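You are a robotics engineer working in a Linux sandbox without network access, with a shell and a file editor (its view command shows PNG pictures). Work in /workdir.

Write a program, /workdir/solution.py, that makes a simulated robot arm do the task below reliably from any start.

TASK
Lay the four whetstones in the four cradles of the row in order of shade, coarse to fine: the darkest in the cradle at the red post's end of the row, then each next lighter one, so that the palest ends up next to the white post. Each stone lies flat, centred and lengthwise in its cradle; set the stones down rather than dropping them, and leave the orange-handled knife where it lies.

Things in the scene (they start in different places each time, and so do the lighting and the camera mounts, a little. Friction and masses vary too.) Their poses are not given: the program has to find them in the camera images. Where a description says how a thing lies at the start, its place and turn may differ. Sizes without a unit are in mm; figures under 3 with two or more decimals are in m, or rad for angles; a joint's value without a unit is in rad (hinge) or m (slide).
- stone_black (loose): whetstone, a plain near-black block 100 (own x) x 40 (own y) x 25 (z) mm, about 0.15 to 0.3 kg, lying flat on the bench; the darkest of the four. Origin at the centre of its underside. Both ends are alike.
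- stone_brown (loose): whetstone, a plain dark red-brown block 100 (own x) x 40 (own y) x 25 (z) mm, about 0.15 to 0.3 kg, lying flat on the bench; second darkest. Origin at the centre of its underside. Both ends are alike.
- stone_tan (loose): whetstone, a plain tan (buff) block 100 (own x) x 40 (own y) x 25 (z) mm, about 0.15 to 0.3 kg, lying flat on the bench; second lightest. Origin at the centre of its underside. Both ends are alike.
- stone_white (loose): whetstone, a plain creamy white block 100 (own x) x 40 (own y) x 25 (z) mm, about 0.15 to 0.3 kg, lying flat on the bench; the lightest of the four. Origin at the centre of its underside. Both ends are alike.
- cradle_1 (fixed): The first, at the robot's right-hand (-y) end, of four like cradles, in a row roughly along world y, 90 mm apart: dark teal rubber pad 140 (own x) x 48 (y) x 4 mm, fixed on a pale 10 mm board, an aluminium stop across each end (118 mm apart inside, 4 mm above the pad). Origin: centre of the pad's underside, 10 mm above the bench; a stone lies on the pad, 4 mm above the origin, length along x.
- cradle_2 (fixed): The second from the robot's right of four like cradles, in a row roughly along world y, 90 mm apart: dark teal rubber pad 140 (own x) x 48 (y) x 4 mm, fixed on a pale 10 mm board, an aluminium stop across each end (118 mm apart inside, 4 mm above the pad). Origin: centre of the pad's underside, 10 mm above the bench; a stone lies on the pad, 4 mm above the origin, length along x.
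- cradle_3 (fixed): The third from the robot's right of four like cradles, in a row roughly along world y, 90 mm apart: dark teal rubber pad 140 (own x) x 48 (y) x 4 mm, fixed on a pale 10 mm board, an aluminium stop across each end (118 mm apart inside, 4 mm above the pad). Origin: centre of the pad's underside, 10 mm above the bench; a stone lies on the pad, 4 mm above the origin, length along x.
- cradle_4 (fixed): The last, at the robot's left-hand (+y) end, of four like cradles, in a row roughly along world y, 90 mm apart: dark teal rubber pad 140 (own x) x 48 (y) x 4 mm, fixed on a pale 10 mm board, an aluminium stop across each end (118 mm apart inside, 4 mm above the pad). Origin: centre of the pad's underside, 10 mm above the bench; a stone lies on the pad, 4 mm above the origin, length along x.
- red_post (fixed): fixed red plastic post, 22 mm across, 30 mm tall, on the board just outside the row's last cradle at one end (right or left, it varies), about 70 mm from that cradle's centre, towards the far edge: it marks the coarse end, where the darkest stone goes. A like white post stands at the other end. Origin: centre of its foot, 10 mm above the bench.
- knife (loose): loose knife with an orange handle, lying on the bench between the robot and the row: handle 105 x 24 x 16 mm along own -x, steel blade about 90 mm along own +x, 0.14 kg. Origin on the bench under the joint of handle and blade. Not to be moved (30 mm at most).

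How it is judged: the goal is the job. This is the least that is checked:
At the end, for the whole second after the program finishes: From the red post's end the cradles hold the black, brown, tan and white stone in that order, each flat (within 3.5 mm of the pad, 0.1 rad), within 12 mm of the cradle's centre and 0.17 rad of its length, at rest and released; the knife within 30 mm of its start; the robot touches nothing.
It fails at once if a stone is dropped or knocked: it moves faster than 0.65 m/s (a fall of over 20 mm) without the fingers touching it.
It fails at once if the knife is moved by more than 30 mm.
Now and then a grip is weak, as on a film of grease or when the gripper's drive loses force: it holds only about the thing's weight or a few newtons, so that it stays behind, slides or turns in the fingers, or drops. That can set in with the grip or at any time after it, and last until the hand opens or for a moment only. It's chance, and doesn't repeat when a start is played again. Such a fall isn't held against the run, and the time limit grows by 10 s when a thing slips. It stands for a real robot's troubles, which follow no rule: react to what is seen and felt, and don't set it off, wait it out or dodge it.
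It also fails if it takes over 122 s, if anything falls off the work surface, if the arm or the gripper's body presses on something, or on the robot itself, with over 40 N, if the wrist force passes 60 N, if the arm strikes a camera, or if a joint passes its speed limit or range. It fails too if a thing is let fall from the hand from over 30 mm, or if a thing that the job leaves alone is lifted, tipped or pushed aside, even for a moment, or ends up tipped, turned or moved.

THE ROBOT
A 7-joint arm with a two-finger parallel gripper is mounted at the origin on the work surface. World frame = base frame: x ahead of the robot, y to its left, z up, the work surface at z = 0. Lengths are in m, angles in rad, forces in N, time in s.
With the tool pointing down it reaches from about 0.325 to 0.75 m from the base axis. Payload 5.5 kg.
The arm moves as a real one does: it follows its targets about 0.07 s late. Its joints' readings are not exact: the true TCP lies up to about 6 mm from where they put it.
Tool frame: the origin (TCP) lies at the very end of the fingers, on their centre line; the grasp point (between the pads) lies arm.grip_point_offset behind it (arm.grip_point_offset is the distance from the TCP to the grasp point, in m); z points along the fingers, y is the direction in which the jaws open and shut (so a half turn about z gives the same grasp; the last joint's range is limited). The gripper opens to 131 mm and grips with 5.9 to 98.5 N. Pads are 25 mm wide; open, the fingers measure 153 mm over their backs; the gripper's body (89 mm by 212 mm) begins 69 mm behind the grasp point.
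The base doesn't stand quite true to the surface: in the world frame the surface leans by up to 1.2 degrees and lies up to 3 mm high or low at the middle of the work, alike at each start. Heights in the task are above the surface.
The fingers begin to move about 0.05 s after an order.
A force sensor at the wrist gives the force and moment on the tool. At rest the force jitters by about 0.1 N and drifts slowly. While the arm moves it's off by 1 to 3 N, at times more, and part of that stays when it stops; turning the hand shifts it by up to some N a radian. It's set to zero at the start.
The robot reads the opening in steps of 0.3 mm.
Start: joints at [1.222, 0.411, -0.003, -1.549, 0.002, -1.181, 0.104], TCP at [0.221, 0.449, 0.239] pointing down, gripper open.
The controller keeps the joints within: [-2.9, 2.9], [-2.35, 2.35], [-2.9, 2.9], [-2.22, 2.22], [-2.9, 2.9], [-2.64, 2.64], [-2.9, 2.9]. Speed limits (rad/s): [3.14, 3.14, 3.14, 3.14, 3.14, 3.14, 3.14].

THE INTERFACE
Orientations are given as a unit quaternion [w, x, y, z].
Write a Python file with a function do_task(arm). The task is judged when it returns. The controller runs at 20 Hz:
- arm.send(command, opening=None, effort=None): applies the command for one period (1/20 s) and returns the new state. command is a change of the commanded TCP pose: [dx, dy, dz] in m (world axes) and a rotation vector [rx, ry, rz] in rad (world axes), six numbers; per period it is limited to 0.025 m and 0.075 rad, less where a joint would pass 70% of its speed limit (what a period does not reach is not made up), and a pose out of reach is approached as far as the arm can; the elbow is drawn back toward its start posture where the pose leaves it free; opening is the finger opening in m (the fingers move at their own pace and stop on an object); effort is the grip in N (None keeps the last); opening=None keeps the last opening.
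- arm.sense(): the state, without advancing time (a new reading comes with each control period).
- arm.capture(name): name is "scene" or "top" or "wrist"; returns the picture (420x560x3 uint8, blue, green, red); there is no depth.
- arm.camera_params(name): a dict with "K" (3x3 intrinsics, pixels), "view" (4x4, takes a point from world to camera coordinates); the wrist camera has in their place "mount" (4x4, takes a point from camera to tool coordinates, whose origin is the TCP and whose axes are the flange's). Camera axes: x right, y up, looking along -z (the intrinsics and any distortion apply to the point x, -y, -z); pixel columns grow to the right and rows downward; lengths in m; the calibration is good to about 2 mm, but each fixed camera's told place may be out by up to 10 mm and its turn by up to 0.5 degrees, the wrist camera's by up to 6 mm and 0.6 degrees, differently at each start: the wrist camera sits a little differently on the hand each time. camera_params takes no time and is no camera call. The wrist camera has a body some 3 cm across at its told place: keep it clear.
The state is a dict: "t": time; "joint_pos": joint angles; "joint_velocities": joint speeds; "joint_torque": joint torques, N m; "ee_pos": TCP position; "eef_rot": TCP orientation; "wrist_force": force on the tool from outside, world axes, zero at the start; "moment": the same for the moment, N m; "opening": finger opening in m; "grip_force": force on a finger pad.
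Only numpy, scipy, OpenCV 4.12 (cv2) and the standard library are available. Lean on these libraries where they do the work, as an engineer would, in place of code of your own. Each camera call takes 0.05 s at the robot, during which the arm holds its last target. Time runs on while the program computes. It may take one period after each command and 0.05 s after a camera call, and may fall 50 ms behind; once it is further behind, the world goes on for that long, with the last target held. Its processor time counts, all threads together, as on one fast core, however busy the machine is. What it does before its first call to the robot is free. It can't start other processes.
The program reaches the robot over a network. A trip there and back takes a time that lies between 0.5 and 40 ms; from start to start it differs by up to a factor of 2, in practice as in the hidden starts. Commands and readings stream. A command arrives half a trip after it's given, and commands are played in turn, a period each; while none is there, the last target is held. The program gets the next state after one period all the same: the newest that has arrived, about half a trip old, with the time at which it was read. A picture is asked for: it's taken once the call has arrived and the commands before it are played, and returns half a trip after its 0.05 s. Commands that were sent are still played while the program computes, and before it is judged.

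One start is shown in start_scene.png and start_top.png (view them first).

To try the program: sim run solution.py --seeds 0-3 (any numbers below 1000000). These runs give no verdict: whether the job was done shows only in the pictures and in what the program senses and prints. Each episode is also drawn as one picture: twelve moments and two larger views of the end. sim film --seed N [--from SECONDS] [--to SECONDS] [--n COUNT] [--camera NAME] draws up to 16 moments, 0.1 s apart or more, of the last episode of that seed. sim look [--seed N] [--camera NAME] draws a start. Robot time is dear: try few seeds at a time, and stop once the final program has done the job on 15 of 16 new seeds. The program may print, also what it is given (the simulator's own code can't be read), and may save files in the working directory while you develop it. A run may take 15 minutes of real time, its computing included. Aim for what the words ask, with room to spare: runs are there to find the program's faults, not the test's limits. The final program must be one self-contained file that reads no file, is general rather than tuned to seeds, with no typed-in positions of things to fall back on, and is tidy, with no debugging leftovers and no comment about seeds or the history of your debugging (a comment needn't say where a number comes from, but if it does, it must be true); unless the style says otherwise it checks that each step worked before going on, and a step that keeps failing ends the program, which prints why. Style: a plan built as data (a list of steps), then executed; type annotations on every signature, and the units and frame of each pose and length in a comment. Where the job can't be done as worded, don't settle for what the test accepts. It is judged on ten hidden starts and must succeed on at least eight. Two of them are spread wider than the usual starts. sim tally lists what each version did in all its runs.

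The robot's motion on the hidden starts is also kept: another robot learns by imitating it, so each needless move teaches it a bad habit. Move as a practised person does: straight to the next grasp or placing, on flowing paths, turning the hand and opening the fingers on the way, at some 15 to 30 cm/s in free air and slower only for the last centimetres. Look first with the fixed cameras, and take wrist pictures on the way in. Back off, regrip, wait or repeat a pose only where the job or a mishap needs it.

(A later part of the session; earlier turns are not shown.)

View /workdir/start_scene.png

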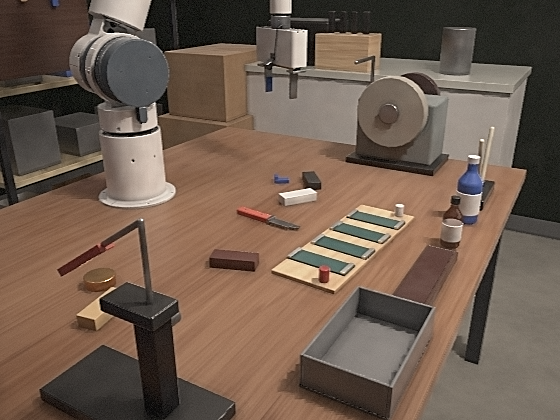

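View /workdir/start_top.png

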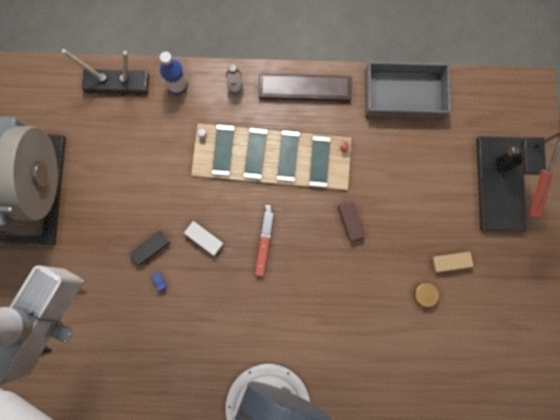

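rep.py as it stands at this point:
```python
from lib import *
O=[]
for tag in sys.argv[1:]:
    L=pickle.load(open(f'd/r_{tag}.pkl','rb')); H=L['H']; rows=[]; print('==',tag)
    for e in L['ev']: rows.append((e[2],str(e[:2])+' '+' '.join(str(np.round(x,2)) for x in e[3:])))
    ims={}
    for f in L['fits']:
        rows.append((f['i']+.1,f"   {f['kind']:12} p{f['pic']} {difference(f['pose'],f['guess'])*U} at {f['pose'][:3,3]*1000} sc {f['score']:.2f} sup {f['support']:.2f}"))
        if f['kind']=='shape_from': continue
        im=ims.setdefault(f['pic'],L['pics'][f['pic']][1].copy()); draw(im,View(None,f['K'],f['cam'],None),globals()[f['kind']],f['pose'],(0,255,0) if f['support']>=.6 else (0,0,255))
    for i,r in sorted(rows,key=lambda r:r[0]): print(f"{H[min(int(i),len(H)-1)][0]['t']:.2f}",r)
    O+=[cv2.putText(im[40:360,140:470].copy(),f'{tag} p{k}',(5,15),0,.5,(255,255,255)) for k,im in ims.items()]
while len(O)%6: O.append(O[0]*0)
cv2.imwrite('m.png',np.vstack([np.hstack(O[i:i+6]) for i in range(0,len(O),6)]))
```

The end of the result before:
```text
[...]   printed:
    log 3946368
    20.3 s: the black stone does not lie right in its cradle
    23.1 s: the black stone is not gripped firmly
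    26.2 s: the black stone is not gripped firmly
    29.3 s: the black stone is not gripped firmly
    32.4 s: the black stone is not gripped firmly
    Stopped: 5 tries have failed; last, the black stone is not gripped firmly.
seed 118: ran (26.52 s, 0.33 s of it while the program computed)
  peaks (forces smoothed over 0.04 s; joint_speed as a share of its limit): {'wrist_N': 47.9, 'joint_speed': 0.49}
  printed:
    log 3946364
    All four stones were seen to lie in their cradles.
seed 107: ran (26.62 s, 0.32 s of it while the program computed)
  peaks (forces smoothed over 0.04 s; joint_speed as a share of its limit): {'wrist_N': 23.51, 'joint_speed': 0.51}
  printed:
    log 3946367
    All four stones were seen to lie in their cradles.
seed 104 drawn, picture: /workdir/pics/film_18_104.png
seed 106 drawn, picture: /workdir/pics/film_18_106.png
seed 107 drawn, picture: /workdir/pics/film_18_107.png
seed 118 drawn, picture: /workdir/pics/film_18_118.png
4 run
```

```bash
cd /workdir; python3 rep.py 3946483 3946368 | awk '{ if ($2 ~ /shape/) {k=$3; n[k]++; if (n[k]>13) next} else if ($1=="==") delete n; print}' | head -150
```

View /workdir/m.png

```text
== 3946483
0.47 ('pick', 'brown') 
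0.47    shape_from   p1 [-2.4 -0.7 -1.8 -0.   0.   0.1] at [-2.4 -0.7 -1.8] sc 0.77 sup 1.00
1.83    stone_shape  p2 [ 6.5  1.7 -5.1  0.1 -0.   0.3] at [473.8 464.2   7.4] sc 0.42 sup 0.85
2.83 ('place', 'brown') 
5.00    stone_shape  p3 [ 0.   0.   0.   0.2 -1.6 -0.3] at [-0.  -0.4  0.6] sc 0.59 sup 1.00
5.05    cradle_shape p3 [0. 0. 0. 0. 0. 0.] at [650.1  22.3  14. ] sc 0.21 sup 0.00
5.76    stone_shape  p4 [ 0.   0.   0.   0.2 -1.5 -0.3] at [-0.1 -0.4  0.9] sc 0.58 sup 1.00
5.81    cradle_shape p4 [ 1.4 -1.7  0.6  0.  -0.   0. ] at [651.5  20.6  14.5] sc 0.67 sup 0.94
7.01 ('rel', 'brown') [ 1.3 -0.9 -1.5  0.  -0.1 -0.1] 0.1 0.17
7.01 ('pick', 'white') 
7.53    stone_shape  p5 [ 2.4 -2.  -6.6 -1.   0.2  0.6] at [655.2  17.8  18.9] sc 0.56 sup 0.92
9.14    stone_shape  p6 [-0.3 -3.1 -2.7  0.   0.1  0.9] at [486.7 162.1   9.9] sc 0.75 sup 0.97
10.14 ('place', 'white') 
12.01    stone_shape  p7 [ 0.   0.   0.   0.1 -0.7  0.2] at [-2.4  0.6 -3.5] sc 0.35 sup 0.92
12.06    cradle_shape p7 [ 1.5  1.4  2.4 -0.  -0.   0.6] at [ 628.7 -158.1   16.4] sc 0.53 sup 1.00
13.36 ('rel', 'white') [ 1.3 -0.5 -3.2 -0.1 -0.  -0. ] 0.04 0.0
13.36 ('pick', 'tan') 
13.88    stone_shape  p8 [1.1 0.3 1.  0.  0.4 0.1] at [ 631.1 -158.2   26.7] sc 0.46 sup 0.94
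14.84    stone_shape  p9 [ 1.2  1.3  3.2 -0.1  0.2 -0.5] at [ 485.4 -313.7   15.7] sc 0.58 sup 0.98
15.84 ('place', 'tan') 
17.36    stone_shape  p10 [ 0.   0.   0.  -0.1  0.4 -0.1] at [ 0.6 -0.5 -8.5] sc 0.33 sup 0.85
17.41    cradle_shape p10 [-0.4 -1.1  0.9  0.   0.1  0.8] at [640.3 -69.5  14.9] sc 0.66 sup 1.00
18.56 ('rel', 'tan') [ 1.9 -0.7  0.1 -0.1 -0.1 -0. ] 0.04 0.0
18.56 ('pick', 'black') 
19.07    stone_shape  p11 [-0.6 -0.2 -1.4 -0.1  0.4  0.2] at [641.6 -70.4  26.2] sc 0.44 sup 0.88
20.24    stone_shape  p12 [-1.  -1.5 -0.2 -0.1  0.2 -0.7] at [ 390.  -203.8   12.3] sc 0.53 sup 0.83
21.24 ('place', 'black') 
23.21    stone_shape  p13 [ 0.   0.   0.  -0.  -0.4 -0. ] at [-0.6  0.  -7.6] sc 0.44 sup 0.98
23.26    cradle_shape p13 [ 1.1  1.2 -1.4  0.   0.1  0.4] at [656.3 105.   12.6] sc 0.66 sup 1.00
24.51 ('rel', 'black') [ 1.4 -0.2 -2.8 -0.1 -0.1 -0.1] 0.04 0.0
24.51 ('withdraw', '') 
25.02 ('find', 'black') 
25.02    stone_shape  p14 [ 9.6  2.2 13.7 -0.2  0.3  0.7] at [667.3 107.1  36.1] sc 0.49 sup 0.85
26.02 ('pick', 'black') 
26.02    stone_shape  p15 [ 1.3  0.3 -0.3  0.1  0.3  4.4] at [667.2 108.2  51.2] sc 0.63 sup 1.00
26.02    stone_shape  p15 [ 0.8  0.  -1.7 -0.8  2.5  4.4] at [666.7 108.   49.8] sc 0.64 sup 1.00
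26.02    stone_shape  p15 [-5.  -0.2  3.7  0.   0.   4.3] at [668.4 115.6  62.7] sc 0.34 sup 0.60
26.02    stone_shape  p15 [  1.7  -0.9   6.5  -2.  -13.9   4.2] at [675.1 114.9  65.5] sc 0.50 sup 0.67
26.02    stone_shape  p15 [ 3.8 -1.4 10.  -0.1 -0.   3.4] at [660.8 108.1  36.5] sc 0.53 sup 0.64
26.02    stone_shape  p15 [ 9.2 -1.8 21.6 -1.5  4.7  4.3] at [666.2 107.7  48.1] sc 0.61 sup 1.00
26.02    stone_shape  p15 [ 2.4  0.3  8.3  0.   0.3 -5.6] at [667.6 115.7  42.3] sc 0.36 sup 0.61
26.02    stone_shape  p15 [ 0.6 -0.1  5.4 -1.5  5.9 -5.5] at [665.8 115.2  39.4] sc 0.36 sup 0.61
26.02    stone_shape  p15 [-4.9 -2.4  3.  -0.   0.2  4.4] at [651.5 104.2  15.5] sc 0.42 sup 0.73
26.02    stone_shape  p15 [ 1.9  0.4 16.4 11.2  7.7  2.6] at [658.4 107.   28.9] sc 0.52 sup 0.95
26.02    stone_shape  p15 [ 0.3  2.1  0.9  0.4  0.2 -5.2] at [662.5  30.4  52.4] sc 0.35 sup 0.87
26.02    stone_shape  p15 [-0.1  0.4 -3.1 11.2  1.  -5.8] at [662.1  28.7  48.4] sc 0.49 sup 0.93
26.02    stone_shape  p15 [-2.5 -0.8  3.3  0.7  0.2  0.1] at [652.7  17.   22.2] sc 0.45 sup 0.97
26.64    stone_shape  p16 [3.8 0.2 2.  0.1 0.4 0.2] at [670.9 108.4  53.3] sc 0.63 sup 1.00
27.94 ('find', 'black') 
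29.15 ('pick', 'black') 
29.15    stone_shape  p17 [-0.  -1.3  0.5  0.   0.2  4.6] at [669.7 108.8  52. ] sc 0.61 sup 1.00
29.15    stone_shape  p17 [-0.4 -1.6 -0.7 -0.9  1.9  4.5] at [669.3 108.6  50.8] sc 0.61 sup 1.00
29.15    stone_shape  p17 [ 0.5 -1.4  0.9  0.   0.2 -5.2] at [657.9 105.5  27.4] sc 0.49 sup 0.85
29.15    stone_shape  p17 [11.1  1.1 22.1 -3.1  3.9 -5.5] at [668.5 108.   48.6] sc 0.59 sup 0.98
29.15    stone_shape  p17 [ 2.2  0.8  3.5 -0.   0.1  4.3] at [678.8 115.8  62.5] sc 0.35 sup 0.61
29.15    stone_shape  p17 [-1.5 -0.  -1.4 -4.2 -7.8  4.2] at [675.2 115.   57.6] sc 0.42 sup 0.58
29.15    stone_shape  p17 [ 3.3 -1.7 12.3  0.1  0.6  4.7] at [657.2 105.2  24.8] sc 0.51 sup 0.81
29.15    stone_shape  p17 [ 3.2 -0.  13.  12.1  1.8  3.9] at [657.1 106.8  25.5] sc 0.57 sup 0.89
29.15    stone_shape  p17 [ 2.2 -0.3  9.   0.   0.3  4.3] at [670.1 116.3  43. ] sc 0.35 sup 0.61
29.15    stone_shape  p17 [ 0.1 -0.1  5.   1.1  6.1  4.2] at [667.9 116.5  39. ] sc 0.36 sup 0.61
29.15    stone_shape  p17 [ 1.   1.7  0.7 -0.   0.1  4.2] at [659.4 116.9  20.7] sc 0.34 sup 0.59
29.15    stone_shape  p17 [ 0.4  1.1 -0.3 -1.6  1.   4.3] at [658.9 116.3  19.7] sc 0.42 sup 0.59
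29.15    stone_shape  p17 [-1.4 -1.2  3.2  0.6  0.2  0. ] at [653.9  16.6  22.1] sc 0.42 sup 0.91
29.72    stone_shape  p18 [ 1.4 -0.4  1.3  0.   0.6  0.1] at [671.1 108.5  53.3] sc 0.65 sup 0.88
31.02 ('find', 'black') 
32.23 ('pick', 'black') 
32.23    stone_shape  p19 [-0.1 -1.3  0.8  0.   0.2  4.6] at [669.7 108.9  52.3] sc 0.60 sup 1.00
32.23    stone_shape  p19 [-0.5 -1.6 -0.3 -0.7  1.5  4.5] at [669.4 108.7  51.2] sc 0.61 sup 1.00
32.23    stone_shape  p19 [ 0.4 -3.9  0.9  0.1  0.3  4.7] at [657.9 105.5  27.4] sc 0.48 sup 0.81
32.23    stone_shape  p19 [11.1 -1.2 22.3 -2.2  3.9  4.4] at [668.6 108.2  48.8] sc 0.59 sup 1.00
32.23    stone_shape  p19 [-5.1  1.4  3.4 -0.   0.   4.5] at [671.7 116.5  62.4] sc 0.35 sup 0.61
32.23    stone_shape  p19 [-1.6  0.8 -2.  -1.9 -8.   4.6] at [675.2 115.8  57. ] sc 0.42 sup 0.59
32.23    stone_shape  p19 [ 2.5 -3.   5.2  0.1  0.4  4.8] at [656.5 103.9  17.7] sc 0.47 sup 0.82
32.23    stone_shape  p19 [ 2.9 -0.  13.  12.4  2.8  3.7] at [656.9 106.9  25.5] sc 0.57 sup 0.91
32.23    stone_shape  p19 [ 2.1 -0.3  8.9  0.   0.3  4.4] at [670.1 116.3  42.9] sc 0.35 sup 0.61
32.23    stone_shape  p19 [-0.1 -0.1  5.   1.   6.   4.3] at [667.9 116.5  39. ] sc 0.47 sup 0.61
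32.23    stone_shape  p19 [ 0.4  1.7 -0.2 -0.   0.1  4.3] at [658.9 116.9  19.8] sc 0.31 sup 0.59
32.23    stone_shape  p19 [ 0.3  1.3 -0.3 -1.   0.5  4.3] at [658.9 116.5  19.7] sc 0.34 sup 0.59
32.23    stone_shape  p19 [-3.2 -1.   3.2  0.6  0.1  0.1] at [652.   16.8  22.1] sc 0.46 sup 0.96
32.80    stone_shape  p20 [ 1.3 -0.4  1.1  0.   0.6  0. ] at [671.1 108.5  53.4] sc 0.66 sup 0.86
34.10 ('find', 'black') 
35.29 ('pick', 'black') 
35.29    stone_shape  p21 [-0.1 -1.3  0.7  0.   0.2  4.6] at [669.7 108.9  52.2] sc 0.62 sup 1.00
35.29    stone_shape  p21 [-0.5 -1.6 -0.3 -0.7  1.5  4.5] at [669.4 108.6  51.2] sc 0.64 sup 1.00
35.29    stone_shape  p21 [ 0.  -3.9  0.2  0.1  0.5  4.6] at [657.6 105.4  26.7] sc 0.49 sup 0.72
35.29    stone_shape  p21 [11.  -1.2 22.3 -2.2  4.   4.4] at [668.6 108.1  48.8] sc 0.59 sup 1.00
35.29    stone_shape  p21 [ 2.   0.8  3.5 -0.   0.1  4.3] at [678.8 115.8  62.5] sc 0.33 sup 0.61
35.29    stone_shape  p21 [-1.6  0.6 -1.6 -2.2 -8.   4.4] at [675.2 115.7  57.4] sc 0.42 sup 0.60
35.29    stone_shape  p21 [ 2.6 -2.9  5.8  0.1  0.4  4.7] at [656.7 104.   18.3] sc 0.50 sup 0.80
35.29    stone_shape  p21 [ 3.  -0.  13.2 12.   2.1  3.7] at [657.1 106.9  25.7] sc 0.58 sup 0.92
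35.29    stone_shape  p21 [ 2.1 -0.3  8.9  0.   0.3  4.4] at [670.1 116.3  42.9] sc 0.36 sup 0.62
35.29    stone_shape  p21 [-0.  -0.1  5.1  1.1  6.   4.3] at [667.9 116.5  39.1] sc 0.37 sup 0.62
35.29    stone_shape  p21 [ 0.2  1.7 -0.4  0.   0.1  4.3] at [658.8 116.9  19.6] sc 0.34 sup 0.59
35.29    stone_shape  p21 [ 0.2  1.3 -0.4 -1.   0.5  4.3] at [658.8 116.5  19.6] sc 0.35 sup 0.59
35.29    stone_shape  p21 [-3.2 -1.   3.2  0.6  0.1  0.1] at [652.   16.8  22.1] sc 0.43 sup 0.96
35.86    stone_shape  p22 [ 1.4 -0.4  1.1  0.   0.6  0. ] at [671.1 108.5  53.3] sc 0.65 sup 0.88
== 3946368
0.47 ('pick', 'white') 
0.47    shape_from   p1 [ 0.5  1.  -1.9 -0.   0.   0. ] at [ 0.5  1.  -1.9] sc 0.79 sup 1.00
2.60    stone_shape  p2 [-6.4 11.2 -6.6  0.   0.1  1.5] at [508.1 478.2   5.9] sc 0.57 sup 0.97
3.65 ('place', 'white') 
6.28    stone_shape  p3 [ 0.   0.   0.  -0.2  0.5  0.3] at [-2.6  0.9  1.9] sc 0.64 sup 0.94
6.33    cradle_shape p3 [ 4.1  2.7  1.9 -0.  -0.1  0.3] at [601.3 -76.2  15.9] sc 0.44 sup 0.91
7.58 ('rel', 'white') [ 1.6 -0.7 -1.  -0.   0.   0.1] 0.1 0.35
7.58 ('pick', 'tan') 
8.10    stone_shape  p4 [ 0.8 -1.  -1.2 -0.6  0.3 -0.2] at [603.7 -77.9  26.2] sc 0.65 sup 1.00
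9.68    stone_shape  p5 [ 6.8  3.2  6.2 -0.1 -0.   0.1] at [ 496.5 -377.7   18.7] sc 0.66 sup 0.94
10.73 ('place', 'tan') 
12.71    stone_shape  p6 [ 0.   0.   0.  -0.  -0.1 -0.1] at [ 1.4 -0.  -7.6] sc 0.22 sup 0.83
12.76    cradle_shape p6 [-3.  -3.8 -0.3 -0.   0.  -0.2] at [595.4   9.9  13.7] sc 0.62 sup 1.00
13.91 ('rel', 'tan') [ 1.8 -0.7 -0.2 -0.1 -0.1 -0.1] 0.04 0.0
13.91 ('pick', 'black') 
14.43    stone_shape  p7 [-0.5  0.5  0.2  0.1  0.5 -0.2] at [596.7   9.7  26.2] sc 0.48 sup 0.87
15.62    stone_shape  p8 [-2.5 -4.3  2.4  0.  -0.2  1.4] at [ 428.9 -213.    14.9] sc 0.52 sup 0.98
16.62 ('place', 'black') 
18.83    stone_shape  p9 [ 1.2  0.3 -0.6 -0.  -0.6 -0. ] at [ 0.8  0.3 -6.3] sc 0.39 sup 0.71
18.83    stone_shape  p9 [ 1.1  0.3 -4.1 -0.  -1.  -0. ] at [ 0.8  0.3 -6.8] sc 0.44 sup 0.76
18.83    stone_shape  p9 [-0.   0.2 -7.4 -0.  10.6  0.1] at [ -0.4   0.2 -10.1] sc 0.49 sup 1.00
18.83    stone_shape  p9 [ -3.7   0.4  -0.3  -0.1 -11.8  -0.1] at [-4.1  0.4 -3. ] sc 0.34 sup 0.67
18.83    stone_shape  p9 [ -1.3   0.4 -13.9  -0.   10.    0. ] at [ -1.7   0.4 -16.6] sc 0.39 sup 0.84
18.83    stone_shape  p9 [ -2.8   0.2   7.   -0.1 -13.8   0. ] at [-3.2  0.2  4.4] sc 0.34 sup 0.58
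18.88    cradle_shape p9 [-2.7  0.4 -0.3  0.   0.1  0.6] at [599.1 191.8  13.7] sc 0.56 sup 0.98
19.83 ('rel', 'black') [ 2.1  1.2  4.3  0.  -0.1 -0. ] 0.04 0.12
19.83 ('pick', 'brown') 
20.36 ('find', 'black') 
20.36    stone_shape  p10 [ 6.3  3.3 11.2  0.1  0.6  0. ] at [607.5 196.3  41.7] sc 0.53 sup 0.99
21.27 ('pick', 'black') 
21.27    stone_shape  p11 [ 0.7 -0.3 -1.   0.1  0.2  0.7] at [609.4 197.3  50.5] sc 0.55 sup 1.00
21.27    stone_shape  p11 [ 0.4 -0.2 -1.9  1.1  1.7  0.7] at [609.1 197.4  49.6] sc 0.55 sup 1.00
21.27    stone_shape  p11 [ 2.2  1.7 13.5 -0.2 -0.1  1.2] at [604.9 196.2  40. ] sc 0.46 sup 0.81
21.27    stone_shape  p11 [ 6.   2.4 21.4 -0.5  3.7  0.6] at [608.7 196.9  47.9] sc 0.55 sup 1.00
21.27    stone_shape  p11 [ 0.9  1.   0.1 -0.   0.   0.8] at [609.6 204.5  59.1] sc 0.30 sup 0.61
21.27    stone_shape  p11 [  5.6   0.8  -0.8  -0.6 -10.8   0.7] at [614.3 204.4  58.2] sc 0.34 sup 0.64
21.27    stone_shape  p11 [ 0.6 -1.9  8.6  0.   0.2  0.8] at [609.3 204.6  42.6] sc 0.35 sup 0.61
21.27    stone_shape  p11 [-0.7 -1.5  6.2  1.4  4.4  0.8] at [608.  205.1  40.2] sc 0.34 sup 0.61
21.27    stone_shape  p11 [ 6.6  2.3 21.2 -0.2  0.2  0.7] at [609.3 196.9  33.7] sc 0.36 sup 0.93
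21.27    stone_shape  p11 [ 3.3  1.7 31.7 -2.4 -3.6  1. ] at [606.  196.3  44.2] sc 0.45 sup 0.98
21.27    stone_shape  p11 [-3.4 -2.   5.9  0.   0.1  0.8] at [602.3 204.6  25.9] sc 0.33 sup 0.58
21.27    stone_shape  p11 [-3.6 -1.6  5.7  1.2  1.2  0.8] at [602.1 205.   25.7] sc 0.32 sup 0.58
21.90    stone_shape  p12 [3.5 0.8 2.8 0.  0.3 0. ] at [613.  198.1  53.3] sc 0.55 sup 1.00
23.20 ('find', 'black') 
24.39 ('pick', 'black') 
24.39    stone_shape  p13 [ 0.  -1.3 -0.1  0.   0.2  0.8] at [611.5 198.3  51.4] sc 0.54 sup 1.00
24.39    stone_shape  p13 [-0.2 -1.4 -0.9 -0.   1.3  0.7] at [611.3 198.2  50.6] sc 0.54 sup 1.00
24.39    stone_shape  p13 [ 3.5  1.  12.8 -0.1  0.1  0.6] at [606.  197.6  39.3] sc 0.43 sup 0.81
24.39    stone_shape  p13 [ 8.2  1.  22.  -1.9  3.3  0.5] at [610.6 197.6  48.5] sc 0.53 sup 1.00
24.39    stone_shape  p13 [ 1.  -2.4  1.3  0.   0.1  0.6] at [612.4 206.1  60.3] sc 0.32 sup 0.60
24.39    stone_shape  p13 [ 4.7 -1.8 -2.   1.8 -8.5  0.9] at [616.2 206.8  57. ] sc 0.35 sup 0.59
24.39    stone_shape  p13 [ 2.7  0.1  8.9 -0.   0.3  0.6] at [611.2 205.7  42.9] sc 0.34 sup 0.61
```

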